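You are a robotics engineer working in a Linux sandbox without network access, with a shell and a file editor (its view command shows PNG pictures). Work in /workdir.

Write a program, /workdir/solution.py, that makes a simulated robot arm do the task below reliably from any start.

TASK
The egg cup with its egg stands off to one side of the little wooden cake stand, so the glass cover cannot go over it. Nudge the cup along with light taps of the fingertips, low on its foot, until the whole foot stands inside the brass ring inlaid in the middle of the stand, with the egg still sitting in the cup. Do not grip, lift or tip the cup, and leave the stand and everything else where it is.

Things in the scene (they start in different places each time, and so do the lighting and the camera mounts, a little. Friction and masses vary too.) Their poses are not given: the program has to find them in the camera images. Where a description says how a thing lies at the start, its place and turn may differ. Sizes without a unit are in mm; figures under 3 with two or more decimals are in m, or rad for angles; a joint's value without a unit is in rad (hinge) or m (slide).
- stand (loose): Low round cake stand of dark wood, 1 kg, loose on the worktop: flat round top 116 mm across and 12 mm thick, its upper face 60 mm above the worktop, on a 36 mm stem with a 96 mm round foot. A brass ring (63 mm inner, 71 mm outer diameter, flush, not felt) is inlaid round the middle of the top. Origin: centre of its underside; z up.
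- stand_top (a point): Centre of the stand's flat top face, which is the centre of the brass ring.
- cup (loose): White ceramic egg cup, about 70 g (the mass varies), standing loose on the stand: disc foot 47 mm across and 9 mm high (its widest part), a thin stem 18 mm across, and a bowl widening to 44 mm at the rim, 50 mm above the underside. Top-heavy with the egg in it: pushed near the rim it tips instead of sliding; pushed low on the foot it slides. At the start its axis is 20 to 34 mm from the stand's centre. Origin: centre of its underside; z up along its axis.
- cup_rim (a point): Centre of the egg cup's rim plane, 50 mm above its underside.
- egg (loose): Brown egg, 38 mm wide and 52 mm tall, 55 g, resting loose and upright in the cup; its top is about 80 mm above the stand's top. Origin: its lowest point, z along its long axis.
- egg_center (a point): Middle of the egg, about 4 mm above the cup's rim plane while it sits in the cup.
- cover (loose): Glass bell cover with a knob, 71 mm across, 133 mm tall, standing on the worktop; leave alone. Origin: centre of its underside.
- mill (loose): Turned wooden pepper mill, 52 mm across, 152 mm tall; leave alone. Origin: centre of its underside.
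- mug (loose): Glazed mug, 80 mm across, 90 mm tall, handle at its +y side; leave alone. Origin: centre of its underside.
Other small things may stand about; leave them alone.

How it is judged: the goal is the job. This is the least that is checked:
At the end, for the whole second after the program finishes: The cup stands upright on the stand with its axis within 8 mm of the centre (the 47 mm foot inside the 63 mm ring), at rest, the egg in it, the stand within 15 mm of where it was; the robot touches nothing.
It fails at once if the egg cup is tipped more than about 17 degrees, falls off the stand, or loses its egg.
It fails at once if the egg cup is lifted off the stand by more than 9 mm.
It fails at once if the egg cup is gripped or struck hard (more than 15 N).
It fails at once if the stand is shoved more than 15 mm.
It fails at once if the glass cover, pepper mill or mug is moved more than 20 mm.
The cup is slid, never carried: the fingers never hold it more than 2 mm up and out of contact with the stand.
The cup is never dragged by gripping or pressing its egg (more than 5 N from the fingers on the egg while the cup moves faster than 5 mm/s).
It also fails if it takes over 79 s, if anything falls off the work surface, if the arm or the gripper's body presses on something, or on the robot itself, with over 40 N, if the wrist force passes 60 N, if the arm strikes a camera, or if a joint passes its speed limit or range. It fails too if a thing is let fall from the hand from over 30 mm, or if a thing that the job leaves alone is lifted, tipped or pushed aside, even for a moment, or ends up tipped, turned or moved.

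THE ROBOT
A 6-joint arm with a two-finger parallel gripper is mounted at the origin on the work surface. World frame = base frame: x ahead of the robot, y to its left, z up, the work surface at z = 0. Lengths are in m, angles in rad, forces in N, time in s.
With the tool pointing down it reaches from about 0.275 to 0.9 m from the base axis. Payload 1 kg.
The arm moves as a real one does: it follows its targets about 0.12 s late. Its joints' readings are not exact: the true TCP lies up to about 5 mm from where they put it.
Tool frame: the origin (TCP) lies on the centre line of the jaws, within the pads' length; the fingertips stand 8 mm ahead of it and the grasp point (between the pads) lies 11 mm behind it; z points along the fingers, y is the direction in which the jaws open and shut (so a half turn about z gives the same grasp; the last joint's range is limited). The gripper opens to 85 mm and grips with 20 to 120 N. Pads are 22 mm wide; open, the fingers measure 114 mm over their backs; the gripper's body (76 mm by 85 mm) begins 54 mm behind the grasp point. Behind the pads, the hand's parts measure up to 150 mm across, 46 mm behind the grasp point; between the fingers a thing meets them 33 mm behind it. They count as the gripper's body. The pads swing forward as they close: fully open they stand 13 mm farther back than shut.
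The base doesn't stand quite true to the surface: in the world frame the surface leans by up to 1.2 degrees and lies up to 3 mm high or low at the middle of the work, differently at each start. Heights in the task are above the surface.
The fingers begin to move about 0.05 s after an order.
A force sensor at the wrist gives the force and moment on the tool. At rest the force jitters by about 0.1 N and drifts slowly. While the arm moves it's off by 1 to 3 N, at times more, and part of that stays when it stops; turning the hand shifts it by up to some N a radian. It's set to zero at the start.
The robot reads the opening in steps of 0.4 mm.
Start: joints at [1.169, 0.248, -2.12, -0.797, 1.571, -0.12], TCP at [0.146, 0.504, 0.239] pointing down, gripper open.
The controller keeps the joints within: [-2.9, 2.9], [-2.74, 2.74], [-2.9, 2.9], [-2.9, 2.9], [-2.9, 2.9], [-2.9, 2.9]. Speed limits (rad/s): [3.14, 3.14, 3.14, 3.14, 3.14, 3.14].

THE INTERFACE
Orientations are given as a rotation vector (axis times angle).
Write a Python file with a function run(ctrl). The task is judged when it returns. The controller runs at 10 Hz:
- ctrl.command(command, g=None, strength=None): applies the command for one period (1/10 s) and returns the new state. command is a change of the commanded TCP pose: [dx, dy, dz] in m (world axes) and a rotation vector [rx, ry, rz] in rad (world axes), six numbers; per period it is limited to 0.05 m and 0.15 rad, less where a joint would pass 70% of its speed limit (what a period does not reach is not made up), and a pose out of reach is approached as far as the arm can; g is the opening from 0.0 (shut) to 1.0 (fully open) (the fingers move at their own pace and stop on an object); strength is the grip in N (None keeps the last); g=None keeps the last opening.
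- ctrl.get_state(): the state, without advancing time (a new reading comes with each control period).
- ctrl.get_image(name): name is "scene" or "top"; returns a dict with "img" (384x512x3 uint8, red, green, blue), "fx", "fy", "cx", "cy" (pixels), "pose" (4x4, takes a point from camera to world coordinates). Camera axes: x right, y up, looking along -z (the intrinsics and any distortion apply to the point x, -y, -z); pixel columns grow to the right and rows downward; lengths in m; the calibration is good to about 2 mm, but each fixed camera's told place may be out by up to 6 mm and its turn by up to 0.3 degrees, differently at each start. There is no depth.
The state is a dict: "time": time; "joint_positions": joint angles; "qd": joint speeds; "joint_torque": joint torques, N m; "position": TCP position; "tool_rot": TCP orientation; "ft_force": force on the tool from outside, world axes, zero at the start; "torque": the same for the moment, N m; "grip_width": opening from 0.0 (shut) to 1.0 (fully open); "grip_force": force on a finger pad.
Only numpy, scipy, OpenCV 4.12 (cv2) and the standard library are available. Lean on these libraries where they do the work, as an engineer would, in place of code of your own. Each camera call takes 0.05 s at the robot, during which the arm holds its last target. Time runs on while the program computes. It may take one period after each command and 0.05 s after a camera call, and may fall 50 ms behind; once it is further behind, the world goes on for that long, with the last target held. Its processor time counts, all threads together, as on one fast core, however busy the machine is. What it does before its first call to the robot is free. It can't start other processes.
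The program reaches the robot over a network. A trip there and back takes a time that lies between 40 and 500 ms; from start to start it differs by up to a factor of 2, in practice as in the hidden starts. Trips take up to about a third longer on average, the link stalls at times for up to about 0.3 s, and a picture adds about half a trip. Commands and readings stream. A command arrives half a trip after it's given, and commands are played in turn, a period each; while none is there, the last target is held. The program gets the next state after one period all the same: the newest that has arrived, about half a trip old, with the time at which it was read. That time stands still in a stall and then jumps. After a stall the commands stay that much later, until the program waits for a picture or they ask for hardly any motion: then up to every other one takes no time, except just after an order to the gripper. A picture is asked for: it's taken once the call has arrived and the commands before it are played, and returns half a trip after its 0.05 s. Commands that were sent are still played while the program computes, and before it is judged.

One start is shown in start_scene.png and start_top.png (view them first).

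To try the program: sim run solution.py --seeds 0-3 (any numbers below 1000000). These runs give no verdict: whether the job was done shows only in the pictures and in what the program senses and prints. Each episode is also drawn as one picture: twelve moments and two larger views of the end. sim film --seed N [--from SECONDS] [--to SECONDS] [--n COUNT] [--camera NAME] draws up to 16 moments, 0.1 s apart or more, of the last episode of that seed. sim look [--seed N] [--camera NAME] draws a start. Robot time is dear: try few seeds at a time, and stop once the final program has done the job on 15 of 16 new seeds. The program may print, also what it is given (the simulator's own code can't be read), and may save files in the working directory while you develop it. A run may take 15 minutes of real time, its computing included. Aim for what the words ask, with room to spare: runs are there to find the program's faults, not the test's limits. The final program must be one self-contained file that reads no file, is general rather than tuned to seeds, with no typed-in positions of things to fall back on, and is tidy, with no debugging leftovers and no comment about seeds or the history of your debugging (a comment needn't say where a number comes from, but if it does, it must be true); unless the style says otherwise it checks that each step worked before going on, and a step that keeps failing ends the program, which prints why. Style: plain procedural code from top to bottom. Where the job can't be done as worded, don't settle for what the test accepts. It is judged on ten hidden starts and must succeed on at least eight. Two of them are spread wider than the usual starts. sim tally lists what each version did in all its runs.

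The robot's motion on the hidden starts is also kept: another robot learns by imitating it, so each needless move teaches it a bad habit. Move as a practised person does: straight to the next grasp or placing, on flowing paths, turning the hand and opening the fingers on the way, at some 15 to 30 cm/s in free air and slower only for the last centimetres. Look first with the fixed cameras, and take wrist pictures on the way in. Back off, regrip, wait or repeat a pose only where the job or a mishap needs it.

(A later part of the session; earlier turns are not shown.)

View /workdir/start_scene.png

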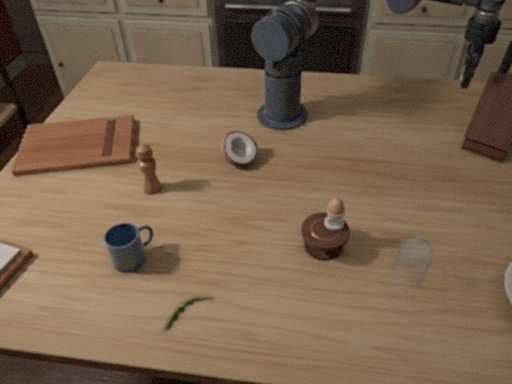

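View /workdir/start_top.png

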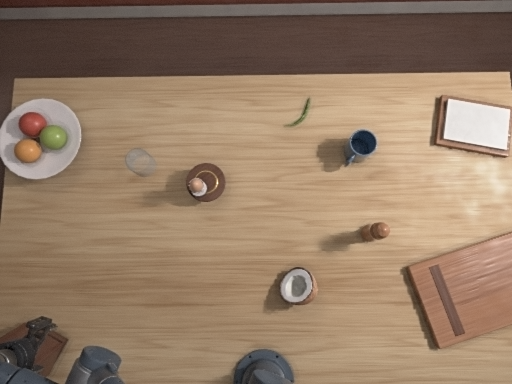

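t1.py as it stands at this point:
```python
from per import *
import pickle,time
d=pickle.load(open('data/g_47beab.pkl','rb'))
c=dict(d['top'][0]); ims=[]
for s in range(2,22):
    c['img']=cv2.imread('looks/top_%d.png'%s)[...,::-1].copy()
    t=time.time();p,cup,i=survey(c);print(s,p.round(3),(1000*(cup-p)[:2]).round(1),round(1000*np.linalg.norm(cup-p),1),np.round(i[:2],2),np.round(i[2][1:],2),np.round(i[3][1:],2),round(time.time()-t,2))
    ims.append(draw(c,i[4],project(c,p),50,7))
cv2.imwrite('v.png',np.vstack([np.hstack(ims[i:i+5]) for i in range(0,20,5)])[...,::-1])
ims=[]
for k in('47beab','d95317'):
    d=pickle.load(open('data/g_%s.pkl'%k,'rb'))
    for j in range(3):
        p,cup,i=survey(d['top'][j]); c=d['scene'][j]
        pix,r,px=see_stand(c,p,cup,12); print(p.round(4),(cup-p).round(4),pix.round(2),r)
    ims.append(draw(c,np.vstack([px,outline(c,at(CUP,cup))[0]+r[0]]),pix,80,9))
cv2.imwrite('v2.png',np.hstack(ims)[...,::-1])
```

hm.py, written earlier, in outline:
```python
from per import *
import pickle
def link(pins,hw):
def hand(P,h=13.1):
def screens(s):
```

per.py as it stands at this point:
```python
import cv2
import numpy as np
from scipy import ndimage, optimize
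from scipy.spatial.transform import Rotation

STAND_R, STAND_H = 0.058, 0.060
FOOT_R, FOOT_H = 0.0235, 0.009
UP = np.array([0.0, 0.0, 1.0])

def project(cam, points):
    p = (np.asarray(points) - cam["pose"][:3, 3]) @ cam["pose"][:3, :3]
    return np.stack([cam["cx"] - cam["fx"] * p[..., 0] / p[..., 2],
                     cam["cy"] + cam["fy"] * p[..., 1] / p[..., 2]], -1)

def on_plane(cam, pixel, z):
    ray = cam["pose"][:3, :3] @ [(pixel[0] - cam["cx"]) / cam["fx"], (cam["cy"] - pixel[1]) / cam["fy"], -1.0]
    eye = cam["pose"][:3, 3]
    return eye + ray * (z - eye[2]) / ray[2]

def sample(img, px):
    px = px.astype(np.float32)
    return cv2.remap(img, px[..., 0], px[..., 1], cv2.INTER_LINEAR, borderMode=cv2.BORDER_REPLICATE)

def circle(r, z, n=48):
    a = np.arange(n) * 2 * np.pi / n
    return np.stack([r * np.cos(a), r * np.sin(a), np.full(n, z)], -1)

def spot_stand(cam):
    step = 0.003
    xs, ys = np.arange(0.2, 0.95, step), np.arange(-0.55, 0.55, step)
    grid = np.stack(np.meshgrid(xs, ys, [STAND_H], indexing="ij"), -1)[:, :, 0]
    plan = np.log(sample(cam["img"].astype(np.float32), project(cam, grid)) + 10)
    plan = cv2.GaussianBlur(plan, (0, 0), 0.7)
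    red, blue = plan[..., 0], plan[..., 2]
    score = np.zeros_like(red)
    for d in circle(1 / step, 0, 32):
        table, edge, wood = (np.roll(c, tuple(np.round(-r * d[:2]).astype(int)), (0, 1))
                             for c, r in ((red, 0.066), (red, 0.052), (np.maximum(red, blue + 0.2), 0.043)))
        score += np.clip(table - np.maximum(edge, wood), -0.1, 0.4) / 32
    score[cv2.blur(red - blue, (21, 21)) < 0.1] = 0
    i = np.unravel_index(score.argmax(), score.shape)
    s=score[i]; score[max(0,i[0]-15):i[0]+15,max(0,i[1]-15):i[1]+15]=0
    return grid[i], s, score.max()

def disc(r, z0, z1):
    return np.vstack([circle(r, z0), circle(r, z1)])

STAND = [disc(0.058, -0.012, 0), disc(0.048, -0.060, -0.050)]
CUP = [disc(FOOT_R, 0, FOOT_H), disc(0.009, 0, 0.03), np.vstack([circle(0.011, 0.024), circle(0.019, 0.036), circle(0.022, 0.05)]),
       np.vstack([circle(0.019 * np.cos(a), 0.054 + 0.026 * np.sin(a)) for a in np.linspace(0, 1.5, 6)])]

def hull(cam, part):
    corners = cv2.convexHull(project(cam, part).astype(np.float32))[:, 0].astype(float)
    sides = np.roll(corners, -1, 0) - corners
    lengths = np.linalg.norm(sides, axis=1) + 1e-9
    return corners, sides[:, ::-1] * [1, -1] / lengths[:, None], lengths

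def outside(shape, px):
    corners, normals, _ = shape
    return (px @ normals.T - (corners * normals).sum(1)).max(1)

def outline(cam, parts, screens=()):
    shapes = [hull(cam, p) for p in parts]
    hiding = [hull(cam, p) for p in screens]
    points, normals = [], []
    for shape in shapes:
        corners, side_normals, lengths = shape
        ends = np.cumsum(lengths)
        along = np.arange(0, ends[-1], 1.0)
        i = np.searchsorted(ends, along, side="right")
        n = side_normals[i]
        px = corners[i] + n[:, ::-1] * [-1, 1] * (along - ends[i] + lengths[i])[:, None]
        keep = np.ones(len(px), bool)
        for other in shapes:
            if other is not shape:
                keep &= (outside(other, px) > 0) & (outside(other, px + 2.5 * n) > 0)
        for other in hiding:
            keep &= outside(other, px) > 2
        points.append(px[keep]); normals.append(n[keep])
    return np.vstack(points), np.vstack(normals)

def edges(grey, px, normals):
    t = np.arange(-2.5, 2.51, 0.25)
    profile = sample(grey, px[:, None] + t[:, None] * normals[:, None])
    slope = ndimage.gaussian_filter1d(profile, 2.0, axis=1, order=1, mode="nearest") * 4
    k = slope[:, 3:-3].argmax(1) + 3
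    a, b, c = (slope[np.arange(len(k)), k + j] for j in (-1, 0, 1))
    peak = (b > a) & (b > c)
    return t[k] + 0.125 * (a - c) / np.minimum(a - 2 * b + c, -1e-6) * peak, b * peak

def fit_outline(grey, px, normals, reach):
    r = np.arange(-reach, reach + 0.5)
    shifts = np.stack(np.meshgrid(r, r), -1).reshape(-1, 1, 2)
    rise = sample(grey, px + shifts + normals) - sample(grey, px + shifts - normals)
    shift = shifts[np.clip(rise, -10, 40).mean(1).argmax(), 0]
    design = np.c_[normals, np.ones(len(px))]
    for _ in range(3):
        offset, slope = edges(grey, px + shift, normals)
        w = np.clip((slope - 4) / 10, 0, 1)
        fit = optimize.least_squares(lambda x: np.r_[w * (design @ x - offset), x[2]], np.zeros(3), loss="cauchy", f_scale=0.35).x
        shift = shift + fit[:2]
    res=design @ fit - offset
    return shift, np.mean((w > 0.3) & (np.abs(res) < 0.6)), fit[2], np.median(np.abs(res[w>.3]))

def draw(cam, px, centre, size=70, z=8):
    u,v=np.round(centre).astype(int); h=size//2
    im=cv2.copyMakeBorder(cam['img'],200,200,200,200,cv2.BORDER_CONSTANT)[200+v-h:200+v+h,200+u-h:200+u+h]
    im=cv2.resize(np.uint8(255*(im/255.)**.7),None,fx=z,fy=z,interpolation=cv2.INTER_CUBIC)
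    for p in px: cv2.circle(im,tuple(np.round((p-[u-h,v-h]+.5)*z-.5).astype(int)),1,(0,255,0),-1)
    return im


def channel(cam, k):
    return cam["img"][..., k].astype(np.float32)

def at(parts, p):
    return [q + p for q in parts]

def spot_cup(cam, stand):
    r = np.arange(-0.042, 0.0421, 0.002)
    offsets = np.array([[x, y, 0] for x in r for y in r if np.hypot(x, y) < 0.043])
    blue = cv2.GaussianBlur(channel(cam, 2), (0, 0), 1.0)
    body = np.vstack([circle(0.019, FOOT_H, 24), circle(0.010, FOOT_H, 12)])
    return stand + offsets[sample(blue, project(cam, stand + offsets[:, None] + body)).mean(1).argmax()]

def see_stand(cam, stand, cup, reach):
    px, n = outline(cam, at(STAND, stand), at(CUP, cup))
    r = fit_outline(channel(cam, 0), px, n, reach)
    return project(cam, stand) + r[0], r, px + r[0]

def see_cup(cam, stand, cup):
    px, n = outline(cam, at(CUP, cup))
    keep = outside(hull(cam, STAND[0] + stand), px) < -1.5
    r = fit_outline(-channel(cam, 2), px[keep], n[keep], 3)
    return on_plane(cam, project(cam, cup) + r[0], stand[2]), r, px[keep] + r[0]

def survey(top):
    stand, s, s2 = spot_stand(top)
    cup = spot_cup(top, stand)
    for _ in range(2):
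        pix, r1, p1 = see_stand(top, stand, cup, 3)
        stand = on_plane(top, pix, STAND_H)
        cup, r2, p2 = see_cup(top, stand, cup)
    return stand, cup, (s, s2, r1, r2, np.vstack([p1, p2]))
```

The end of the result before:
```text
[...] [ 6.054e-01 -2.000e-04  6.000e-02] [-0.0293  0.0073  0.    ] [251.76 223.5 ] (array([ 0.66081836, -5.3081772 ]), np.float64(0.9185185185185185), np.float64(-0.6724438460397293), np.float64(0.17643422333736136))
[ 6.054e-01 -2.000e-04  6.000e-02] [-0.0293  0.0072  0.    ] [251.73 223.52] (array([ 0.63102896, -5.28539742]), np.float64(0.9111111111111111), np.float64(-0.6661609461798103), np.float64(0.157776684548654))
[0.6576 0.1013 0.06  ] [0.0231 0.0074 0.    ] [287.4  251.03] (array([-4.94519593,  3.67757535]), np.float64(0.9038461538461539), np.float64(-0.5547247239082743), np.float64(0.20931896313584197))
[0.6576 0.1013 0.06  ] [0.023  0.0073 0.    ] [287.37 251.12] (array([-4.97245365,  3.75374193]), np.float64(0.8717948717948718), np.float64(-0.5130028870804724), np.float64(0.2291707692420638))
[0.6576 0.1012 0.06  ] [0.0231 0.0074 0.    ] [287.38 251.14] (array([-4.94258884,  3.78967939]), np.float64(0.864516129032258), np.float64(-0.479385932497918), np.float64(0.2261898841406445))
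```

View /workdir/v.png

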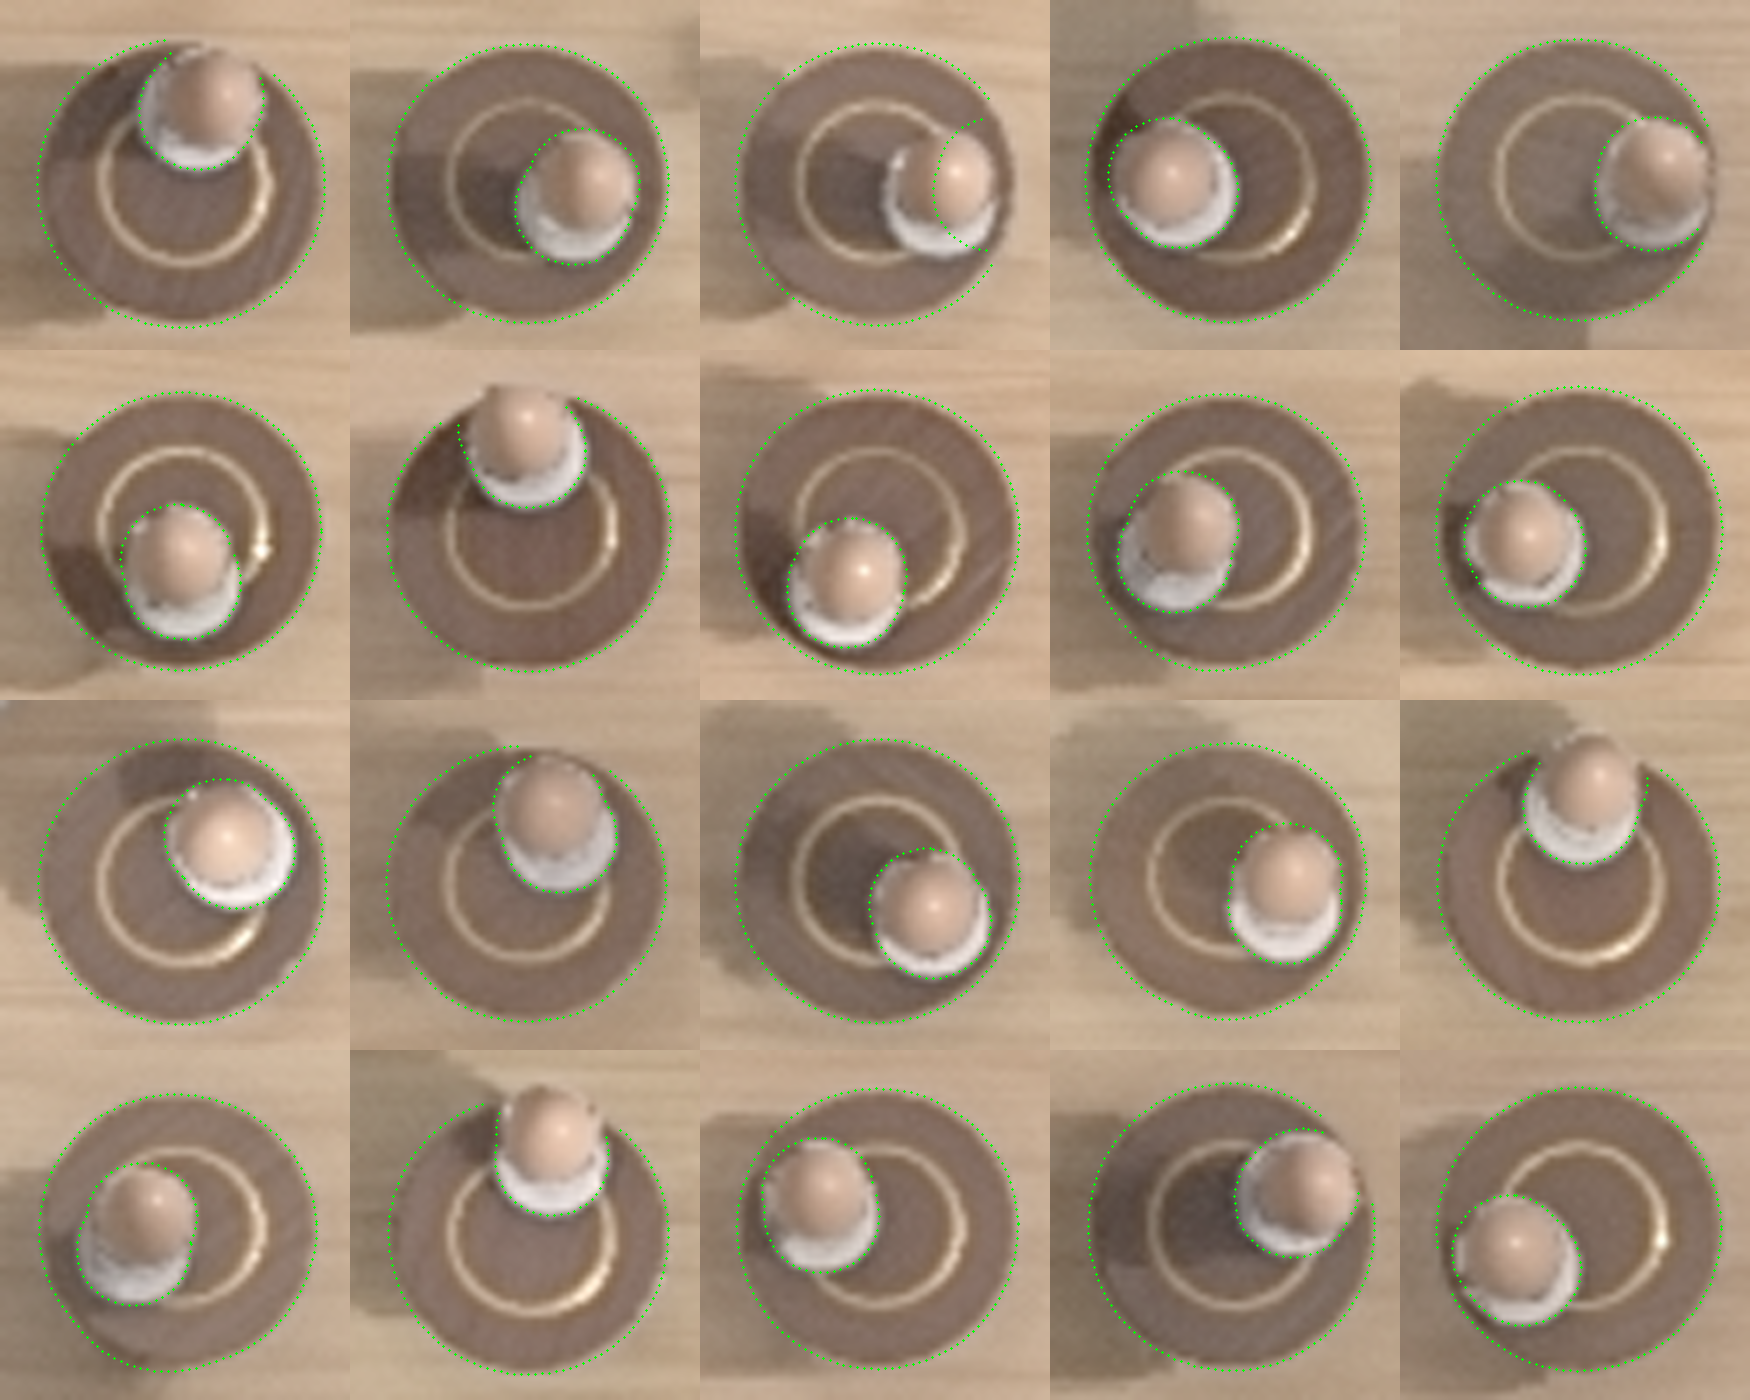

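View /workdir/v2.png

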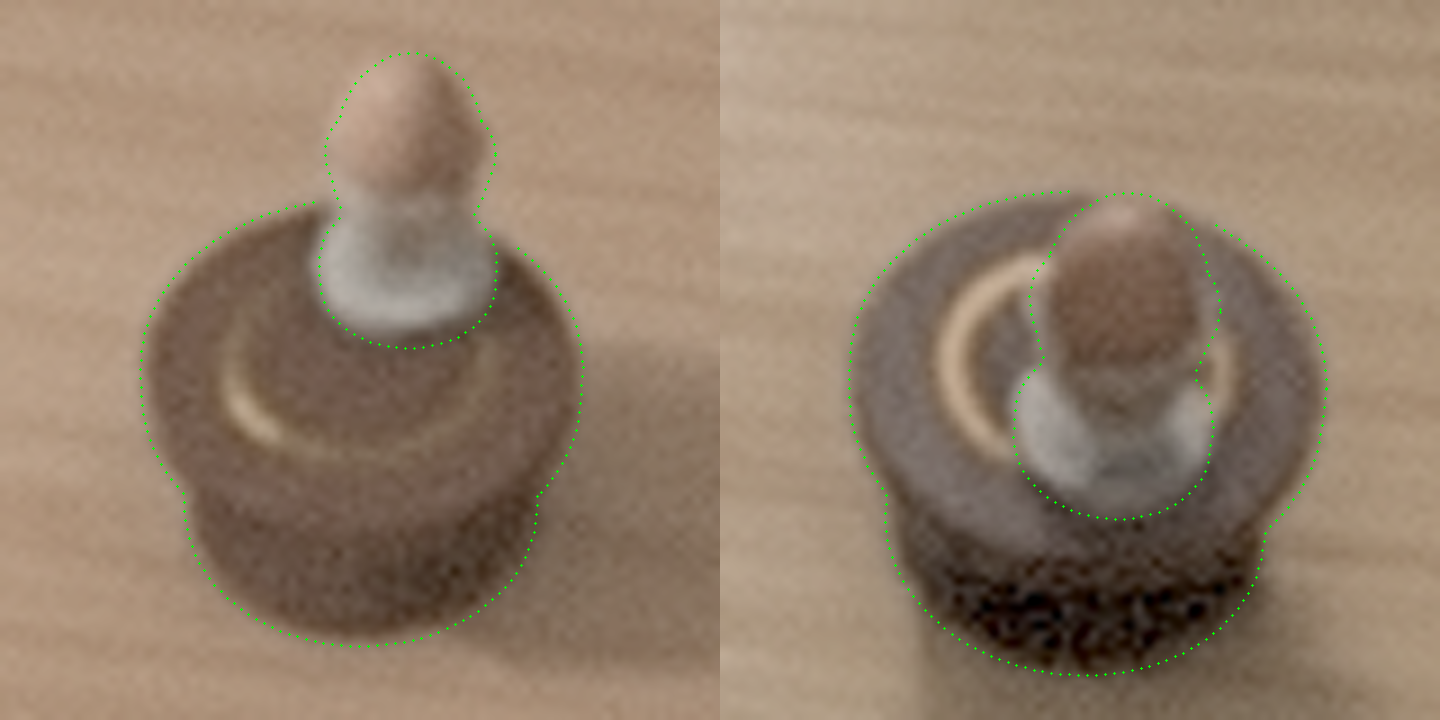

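```bash
cd /workdir; python3 - <<'E'
s=open('per.py').read()
a=s.index('def spot_cup'); b=s.index('def see_stand')
s=s[:a]+'''def spot_cup(cam, stand):
    r = np.arange(-0.040, 0.0401, 0.002)
    offsets = np.array([[x, y, 0] for x in r for y in r if np.hypot(x, y) < 0.041])
    blue = cv2.GaussianBlur(channel(cam, 2), (0, 0), 0.8)
    spots = offsets[:, None] + np.vstack([circle(0.019, FOOT_H, 24), circle(0.010, FOOT_H, 12)])
    on_stand = np.linalg.norm(spots[..., :2], axis=-1) < STAND_R - 0.003
    bright = sample(blue, project(cam, stand + spots))
    return stand + offsets[np.where(on_stand, bright, np.median(bright)).mean(1).argmax()]

'''+s[b:]
s=s.replace('''    cup = spot_cup(top, stand)
    for _ in range(2):
        pix, r1, p1 = see_stand(top, stand, cup, 3)
        stand = on_plane(top, pix, STAND_H)
        cup, r2, p2 = see_cup(top, stand, cup)
''','''    px, n = outline(top, at(STAND, stand))
    stand = on_plane(top, project(top, stand) + fit_outline(channel(top, 0), px, n, 4)[0], STAND_H)
    cup, r2, p2 = see_cup(top, stand, spot_cup(top, stand))
    pix, r1, p1 = see_stand(top, stand, cup, 1)
    stand = on_plane(top, pix, STAND_H)
    cup, r2, p2 = see_cup(top, stand, cup)
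''')
open('per.py','w').write(s)
E
python3 t1.py | head -20
cat per.py > probe2.py; cat >> probe2.py <<'E'
import pickle, hashlib
R=Rotation
def run(ctrl):
    out={'pics':[],'log':[]}
    def snap(tag):
        a={n:ctrl.get_image(n) for n in('scene','top')}; a['s']=ctrl.get_state(); a['tag']=tag; a['cmd']=(P[0].copy(),P[1].as_rotvec()); out['pics'].append(a); return a
    s=ctrl.get_state()
    P=[s['position'].copy(),R.from_rotvec(s['tool_rot'])]
    def step(p,r,g=None):
        s=ctrl.command(np.r_[p-P[0],(r*P[1].inv()).as_rotvec()],g=g); P[0]=p;P[1]=r
        out['log'].append((p.copy(),r.as_rotvec(),s)); return s
    def go(p,r,g=None,v=0.25,w=0.9):
        p=np.array(p,float);p0,r0=P; dr=(r*r0.inv()).as_rotvec()
        n=int(max(np.linalg.norm(p-p0)/v,np.linalg.norm(dr)/w,0.4)*15)+1
        for i in range(1,n+1):
            t=i/n;t=t*t*(3-2*t); step(p0+t*(p-p0),R.from_rotvec(dr*t)*r0,g)
        for i in range(3): step(*P)
    down=lambda a:R.from_euler('z',a)*R.from_euler('x',np.pi)
    a=snap('start')
    stand,cup,_=survey(a['top']); u=(cup-stand)/np.linalg.norm(cup-stand)
    rad=max(np.hypot(*stand[:2]),0.5); az=np.arctan2(stand[1],stand[0])+0.13/rad
    yaw=az-0.063/rad
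    go([rad*np.cos(az),rad*np.sin(az),0.195],down(yaw)); a=snap('open')
    P[0]=a['s']['position'].copy(); P[1]=R.from_rotvec(a['s']['tool_rot'])
    ang=np.arctan2(u[1],u[0]); ang=yaw+(ang-yaw+np.pi/2)%np.pi-np.pi/2
    r=R.from_rotvec(np.radians(6)*np.cross(UP,-u))*down(ang)
    go(stand-0.032*u+[0,0,0.12],r,24/85); snap('gap')
    go(stand-0.032*u+[0,0,0.022],r)
    for i in range(2): s=step(*P)
    f0=np.mean([l[2]['ft_force'][2] for l in out['log'][-2:]])
    for i in range(70):
        s=step(P[0]-[0,0,0.0004],P[1])
        if s['ft_force'][2]-f0>1.8: break
    out['touch']=s; print(stand,cup-stand,s['position'],s['ft_force'],f0,i)
    go(P[0]+[0,0,0.006],r)
    name='/workdir/data/p_%s.pkl'%hashlib.md5(a['top']['pose'].tobytes()).hexdigest()[:6]
    pickle.dump(out,open(name,'wb')); print(name)
E
sim run probe2.py --seeds 1-6
```

```text
2 [ 0.435 -0.108  0.06 ] [28.2 -7. ] 29.0 [0.3  0.21] [ 0.95 -0.68  0.11] [0.9  0.09 0.14] 0.16
3 [ 0.577 -0.113  0.06 ] [-12.3 -17.9] 21.7 [0.35 0.23] [ 0.99 -0.49  0.1 ] [ 0.9  -0.41  0.22] 0.12
4 [ 0.525 -0.011  0.06 ] [ -8.6 -25.6] 27.0 [0.29 0.2 ] [ 0.99 -0.74  0.11] [ 0.86 -0.3   0.15] 0.13
5 [0.475 0.107 0.06 ] [-5.1 19.1] 19.7 [0.37 0.2 ] [ 1.   -0.42  0.11] [ 0.93 -0.12  0.18] 0.11
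6 [ 0.535 -0.011  0.06 ] [ -7.6 -30.7] 31.6 [0.28 0.18] [ 0.95 -0.38  0.1 ] [ 0.96 -0.29  0.16] 0.09
7 [0.577 0.048 0.06 ] [-23.6  -1.1] 23.6 [0.37 0.22] [ 0.98 -0.41  0.11] [ 0.83 -0.08  0.12] 0.09
8 [0.53  0.127 0.06 ] [31.8 -0.1] 31.8 [0.31 0.19] [ 1.   -0.35  0.15] [0.9  0.04 0.13] 0.09
9 [ 0.49  -0.079  0.06 ] [-24.8  13.6] 28.2 [0.32 0.22] [ 0.98 -0.68  0.08] [ 0.93 -0.16  0.16] 0.09
10 [ 0.657 -0.141  0.06 ] [-13.4  22.6] 26.3 [0.33 0.2 ] [ 1.   -0.67  0.13] [ 0.85 -0.18  0.21] 0.1
11 [0.431 0.018 0.06 ] [-7.9 20.9] 22.3 [0.35 0.22] [ 1.   -0.74  0.09] [ 0.96 -0.2   0.15] 0.1
12 [0.466 0.159 0.06 ] [ 11.2 -23. ] 25.6 [0.3  0.19] [ 0.94 -0.43  0.13] [ 0.86 -0.07  0.13] 0.1
13 [0.61  0.112 0.06 ] [ 17.7 -14.6] 22.9 [0.27 0.16] [ 0.92 -0.48  0.12] [ 0.94 -0.17  0.12] 0.1
14 [0.495 0.076 0.06 ] [-17.8 -23.2] 29.2 [0.28 0.24] [ 0.96 -0.37  0.11] [ 0.89 -0.2   0.18] 0.09
15 [ 0.655 -0.021  0.06 ] [-14.9 -23.6] 27.9 [0.26 0.17] [ 0.96 -0.57  0.1 ] [ 0.87 -0.39  0.15] 0.1
16 [ 0.569 -0.136  0.06 ] [29.8 -1.3] 29.8 [0.24 0.18] [ 0.9  -0.53  0.13] [ 0.87 -0.02  0.12] 0.1
17 [ 0.678 -0.133  0.06 ] [-11.   19.3] 22.2 [0.29 0.2 ] [ 0.95 -0.29  0.1 ] [ 0.85 -0.2   0.18] 0.1
18 [ 0.578 -0.006  0.06 ] [ 30.3 -10. ] 31.9 [0.25 0.2 ] [ 0.86 -0.54  0.16] [ 1.   -0.15  0.1 ] 0.09
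19 [ 0.548 -0.005  0.06 ] [ 3.9 22.7] 23.1 [0.31 0.15] [ 0.97 -0.54  0.11] [ 0.86 -0.26  0.2 ] 0.11
20 [ 0.443 -0.085  0.06 ] [ 10.1 -25. ] 27.0 [0.28 0.25] [ 0.98 -0.49  0.13] [ 1.   -0.25  0.19] 0.09
21 [0.496 0.098 0.06 ] [-16.9  22.1] 27.8 [0.27 0.16] [ 0.98 -0.14  0.09] [ 0.88 -0.13  0.18] 0.09
seed 1: ran (15.4 s, 0.08 s of it while the program computed)
  peaks (forces smoothed over 0.04 s; joint_speed as a share of its limit): {'wrist_N': 8.92, 'joint_speed': 0.16}
  printed:
    [0.65759727 0.10126312 0.06      ] [0.02308357 0.00736176 0.        ] [0.62715528 0.09158575 0.06817597] [-1.83216738  0.08807104  1.71774636] -0.30704478065671165 38
    /workdir/data/p_d95317.pkl
seed 2: ran (15.62 s, 0.09 s of it while the program computed)
  peaks (forces smoothed over 0.04 s; joint_speed as a share of its limit): {'wrist_N': 13.79, 'joint_speed': 0.33}
  printed:
    [ 0.43534156 -0.11264052  0.06      ] [ 0.02896609 -0.00621003  0.        ] [ 0.40412941 -0.10597745  0.06775575] [-0.90066023 -0.19018868  1.65942283] -0.46949939605143093 39
    /workdir/data/p_97def8.pkl
seed 3: ran (17.12 s, 0.1 s of it while the program computed)
  peaks (forces smoothed over 0.04 s; joint_speed as a share of its limit): {'wrist_N': 10.95, 'joint_speed': 0.31}
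  printed:
    [ 0.55819552 -0.08638913  0.06      ] [-0.0115636  -0.01868061  0.        ] [ 0.57520609 -0.05918706  0.06818241] [-1.98283695  0.53036719  3.00064318] -0.7675547293275111 39
    /workdir/data/p_e15309.pkl
seed 4: ran (14.82 s, 0.12 s of it while the program computed)
  peaks (forces smoothed over 0.04 s; joint_speed as a share of its limit): {'wrist_N': 10.0, 'joint_speed': 0.3}
  printed:
    [0.52677793 0.01102446 0.06      ] [-0.00594367 -0.02650588  0.        ] [0.53393057 0.04218255 0.072533  ] [-1.5438165   0.37259248  3.60480531] 0.19729248430029048 27
    /workdir/data/p_f2ceeb.pkl
seed 5: ran (14.64 s)
  peaks (forces smoothed over 0.04 s; joint_speed as a share of its limit): {'wrist_N': 11.67, 'joint_speed': 0.35}
  printed:
    [0.46476261 0.11016539 0.06      ] [-0.00468409  0.01945193  0.        ] [0.47251729 0.07894835 0.070142  ] [-2.73776714 -0.72989242  5.0740916 ] -0.03358380354242804 33
    /workdir/data/p_84777f.pkl
seed 6: ran (15.72 s)
  peaks (forces smoothed over 0.04 s; joint_speed as a share of its limit): {'wrist_N': 11.64, 'joint_speed': 0.31}
  printed:
    [ 0.53907938 -0.01089447  0.06      ] [-0.00591019 -0.03108139  0.        ] [0.54520292 0.0205012  0.07205115] [-2.48162236  0.15046041  4.17924797] -0.29458525908400335 30
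    /workdir/data/p_59743e.pkl
seed 1 drawn, picture: /workdir/pics/film_9_1.png
seed 2 drawn, picture: /workdir/pics/film_9_2.png
seed 3 drawn, picture: /workdir/pics/film_9_3.png
seed 4 drawn, picture: /workdir/pics/film_9_4.png
seed 5 drawn, picture: /workdir/pics/film_9_5.png
seed 6 drawn, picture: /workdir/pics/film_9_6.png
6 run
```

```bash
cd /workdir; cat > hm2.py <<'E'
from per import *
import pickle,glob
from hm import link,place
P0=dict(pt=7.5,tip=-5, fy=50.2,fz=-49.6,fr=5, cy=68,cz=-56,cr=5,fw=13.5, f2y=53,f2z=-30,f2r=3,
 sw=17,sy=13.2,sz=-93.6,sr=5, ky=62,kz=-103.7,kr=5,cw=11, dy=30.6,dz=-99.6,dr=5,dw=9, br=37.5,b1=-125,ny=33,nz=-95,nr=6,nw=15)
def hand(P,h=42.5):
    globals().update(P)
    side=[np.array([[s*11,y,z] for s in(-1,1) for y in(h,h+pt) for z in(tip,tip-37.5)])/1000,
      link([(fy,fz,fr),(f2y,f2z,f2r)],fw),link([(fy,fz,fr),(cy,cz,cr)],fw), link([(fy,fz,fr),(sy,sz,sr)],sw),
      link([(cy,cz,cr),(ky,kz,kr)],cw), link([(ky,kz,kr),(dy,dz,dr)],dw)]
    return side+[p*[1,-1,1] for p in side]
def screens(s):
    q=s['joint_positions'][0]; rad=np.array([np.cos(q),np.sin(q),0])
    r=Rotation.from_rotvec([0,0,q])
    fore=np.array([[a,b,0.25+c] for a in(0,-0.25) for b,c,_ in circle(.03,0,12)])
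    return [r.apply(fore)+s['position']]+place([disc(0.036,-0.28,-0.15),np.vstack([disc(0.0375,-0.16,-0.12),circle(0.03,-0.085)])],s)
D=[pickle.load(open(f,'rb')) for f in sorted(glob.glob('data/p_*.pkl'))]
if __name__=='__main__':
    ims=[]
    for n in('scene','top'):
      for d in D:
        p=d['pics'][1]; c=p[n]; g=c['img'][...,0].astype(np.float32)
        sc=screens(p['s'])
        px,nr_=outline(c,place(hand(P0),p['s']),sc)
        r=fit_outline(g,px,nr_,8); print(n,p['tag'],r)
        ims.append(draw(c,np.vstack([px,outline(c,sc)[0][::3]])+r[0],project(c,p['s']['position']+[0,0,0.07]),90,6))
    cv2.imwrite('v.png',np.vstack([np.hstack(ims[i:i+3]) for i in (0,3,6,9)])[...,::-1])
E
python3 hm2.py
```

View /workdir/v.png

```text
scene open (array([1.26494571, 0.54605563]), np.float64(0.5914396887159533), np.float64(-0.2737731975015475), np.float64(0.46074356584146664))
scene open (array([-0.40372875, -1.653615  ]), np.float64(0.6089108910891089), np.float64(-0.31477610412251994), np.float64(0.41000992718656126))
scene open (array([3.42618573, 0.9171379 ]), np.float64(0.6), np.float64(-0.5212334023332299), np.float64(0.45515057827965233))
scene open (array([0.03246312, 0.46992495]), np.float64(0.6065573770491803), np.float64(-0.31563047912145165), np.float64(0.37088399275179407))
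scene open (array([1.60734286, 1.05910075]), np.float64(0.63671875), np.float64(-0.43595420960792364), np.float64(0.36419091750384674))
scene open (array([ 1.45776048, -3.23481253]), np.float64(0.5708661417322834), np.float64(-0.5520805308610436), np.float64(0.4841877412459916))
top open (array([-1.53056421,  0.14061618]), np.float64(0.6984126984126984), np.float64(0.11742776033208781), np.float64(0.3060510439780494))
top open (array([-0.50453359, -0.40432969]), np.float64(0.6792452830188679), np.float64(-0.14617560811738492), np.float64(0.28585582148850797))
top open (array([-0.83504548, -2.91057282]), np.float64(0.6463414634146342), np.float64(-0.009848573054622438), np.float64(0.22865809610989452))
top open (array([-4.21622143,  2.30164221]), np.float64(0.782608695652174), np.float64(0.10203000656074558), np.float64(0.27830193881199605))
top open (array([-0.27721678, -1.19328408]), np.float64(0.654320987654321), np.float64(-0.030342698113239072), np.float64(0.22341965011408602))
top open (array([-2.30930831,  0.2392979 ]), np.float64(0.6716417910447762), np.float64(-0.09797889830024464), np.float64(0.2891571458934471))
```

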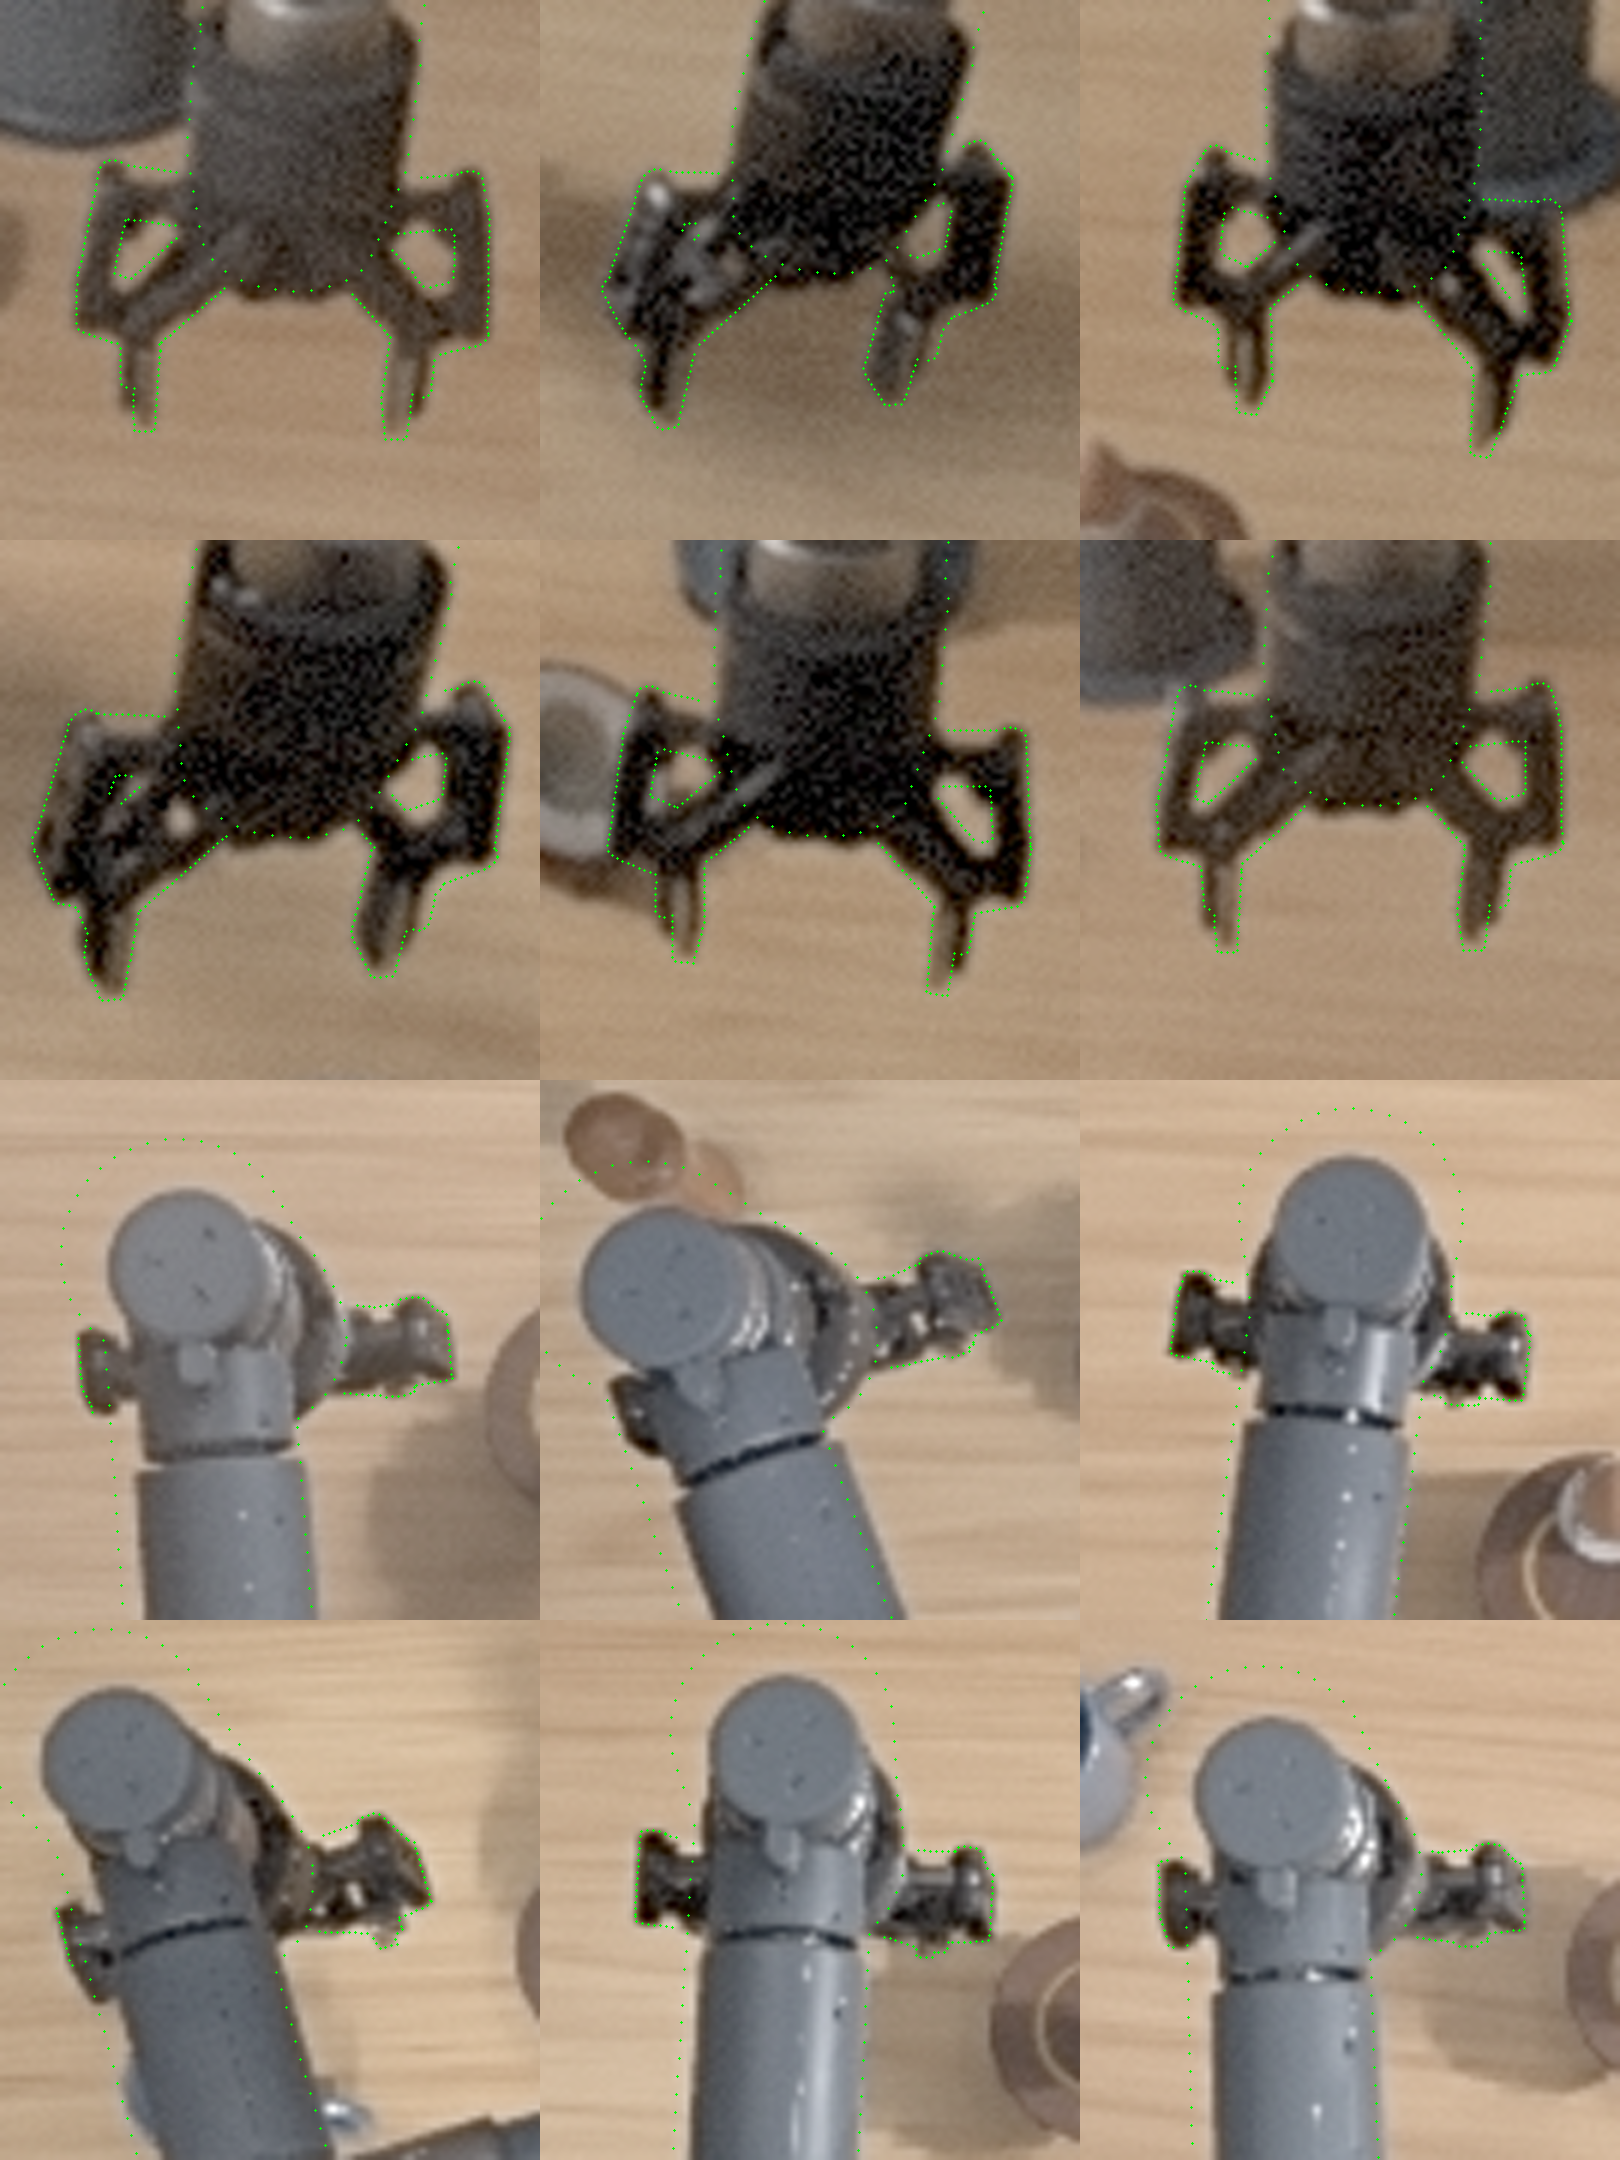

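```bash
cd /workdir; cat > ev.py <<'E'
from hm2 import *
def ray(cam,px):
    d=cam["pose"][:3,:3]@[(px[0]-cam["cx"])/cam["fx"],(cam["cy"]-px[1])/cam["fy"],-1.0]; return d/np.linalg.norm(d)
def tri(cams,pxs):
    A=[np.eye(3)-np.outer(ray(c,p),ray(c,p)) for c,p in zip(cams,pxs)]
    x=np.linalg.solve(sum(A),sum(a@c['pose'][:3,3] for a,c in zip(A,cams)))
    n=np.cross(*[ray(c,p) for c,p in zip(cams,pxs)]);n/=np.linalg.norm(n)
    return x,(cams[0]['pose'][:3,3]-cams[1]['pose'][:3,3])@n
def evaluate(P):
    E=[]
    for d in D:
        a=d['pics'][0]; st,cup,_=survey(a['top'])
        pt=project(a['top'],st); ps=see_stand(a['scene'],st,cup,12)[0]
        S,ms=tri([a['top'],a['scene']],[pt,ps])
        p=d['pics'][1]; px=[];q=[]
        for n in('top','scene'):
            c=p[n]; o=outline(c,place(hand(P),p['s']),screens(p['s'])); r=fit_outline(channel(c,0),*o,8); px.append(project(c,p['s']['position'])+r[0]); q+=list(r[1:])
        H,mh=tri([p['top'],p['scene']],px)
        Sr=S-H+p['s']['position']
        t=d['touch']; rot=Rotation.from_rotvec(t['tool_rot'])
        low=min((rot.apply([x,y,0.008])+t['position'])[2] for x in(-.011,.011) for y in(-.02,.02))
        E.append(1000*(Sr[2]-low))
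        print('S',S.round(4),'H-err',(1000*(H-p['s']['position'])).round(1),'miss',round(1000*ms,1),round(1000*mh,1),'zerr %.2f'%E[-1],np.round(q,2))
    print(np.mean(E),np.std(E))
if __name__=='__main__':
    evaluate(P0)
    keys=list(P0); P=dict(P0)
    for it in range(5):
        rows=[];rhs=[];k=0; views=[(d['pics'][1][n],d['pics'][1]['s'],n) for d in D for n in('top','scene')]
        for c,s,n in views:
            px,nr=outline(c,place(hand(P),s),screens(s)); g=channel(c,0)
            sh=fit_outline(g,px,nr,8)[0]; off,sl=edges(g,px+sh,nr); w=np.clip((sl-4)/10,0,1)/np.sqrt(1+((off+.2)/.7)**2)
            def sd(Q): return np.min([outside(hull(c,q),px) for q in place(hand(Q),s)],0)
            b=sd(P); J=np.zeros((len(px),len(keys)+2*len(views)+2))
            for j,key in enumerate(keys):
                Q=dict(P);Q[key]+=0.3; J[:,j]=-(sd(Q)-b)/0.3
            J[:,len(keys)+2*k:len(keys)+2*k+2]=nr; J[:,-1 if n=='top' else -2]=1;k+=1
            rows.append(J*w[:,None]);rhs.append(off*w)
        pr=np.eye(rows[0].shape[1])[:len(keys)]*0.4
        x=np.linalg.lstsq(np.vstack(rows+[pr]),np.concatenate(rhs+[0.4*np.array([P0[k]-P[k] for k in keys])]),rcond=None)[0]
        for j,key in enumerate(keys): P[key]+=x[j]
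    print({k:round(float(v),1) for k,v in P.items()},x[-2:]); pickle.dump(P,open('P.pkl','wb'))
    evaluate(P)
E
python3 ev.py
```

```text
S [ 0.5394 -0.011   0.0579] H-err [-0.2  3.5 -1.2] miss 0.2 1.2 zerr -3.77 [ 0.7   0.12  0.31  0.59 -0.27  0.46]
S [0.4645 0.1076 0.0629] H-err [ 0.4 -1.   5.1] miss 4.5 2.0 zerr -3.25 [ 0.68 -0.15  0.29  0.61 -0.31  0.41]
S [ 0.4348 -0.1091  0.0595] H-err [6.6 5.6 3.5] miss -7.3 -6.7 zerr -2.64 [ 0.65 -0.01  0.23  0.6  -0.52  0.46]
S [0.6607 0.0966 0.0505] H-err [-4.8  6.5 -4.3] miss 10.9 11.0 zerr -4.22 [ 0.78  0.1   0.28  0.61 -0.32  0.37]
S [ 0.5589 -0.0849  0.0555] H-err [ 3.   2.3 -0. ] miss -3.6 -3.1 zerr -3.48 [ 0.65 -0.03  0.22  0.64 -0.44  0.36]
S [0.5252 0.0089 0.0708] H-err [-2.5  3.7  7.9] miss 3.9 2.1 zerr -0.47 [ 0.67 -0.1   0.29  0.57 -0.55  0.48]
-2.9726025632576007 1.2192686265368478
{'pt': 9.0, 'tip': -7.3, 'fy': 51.1, 'fz': -50.4, 'fr': 3.3, 'cy': 68.2, 'cz': -55.9, 'cr': 5.3, 'fw': 9.1, 'f2y': 51.1, 'f2z': -25.6, 'f2r': 4.9, 'sw': 14.9, 'sy': 12.3, 'sz': -92.2, 'sr': 8.9, 'ky': 61.5, 'kz': -102.7, 'kr': 6.2, 'cw': 11.7, 'dy': 30.9, 'dz': -97.9, 'dr': 4.9, 'dw': 4.6, 'br': 37.5, 'b1': -125.0, 'ny': 33.0, 'nz': -95.0, 'nr': 6.0, 'nw': 15.0} [-0.35232161 -0.06372366]
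S [ 0.5394 -0.011   0.0579] H-err [-1.   3.4 -2.6] miss 0.2 0.7 zerr -2.40 [ 0.84  0.07  0.21  0.83 -0.26  0.28]
S [0.4645 0.1076 0.0629] H-err [-0.8 -0.4  2.8] miss 4.5 2.5 zerr -0.92 [ 0.86 -0.01  0.26  0.73 -0.41  0.33]
S [ 0.4348 -0.1091  0.0595] H-err [5.4 5.5 2.1] miss -7.3 -6.2 zerr -1.31 [ 0.82 -0.07  0.2   0.8  -0.55  0.25]
S [0.6607 0.0966 0.0505] H-err [-5.8  6.5 -6.1] miss 10.9 10.5 zerr -2.45 [ 0.83 -0.02  0.19  0.79 -0.44  0.27]
S [ 0.5589 -0.0849  0.0555] H-err [ 2.5  2.1 -1.4] miss -3.6 -3.2 zerr -2.07 [ 0.84 -0.06  0.22  0.79 -0.55  0.3 ]
S [0.5252 0.0089 0.0708] H-err [-3.8  3.2  7.3] miss 3.9 1.7 zerr 0.09 [ 0.75 -0.09  0.28  0.75 -0.4   0.26]
-1.5099351951173403 0.9086537267804532
```

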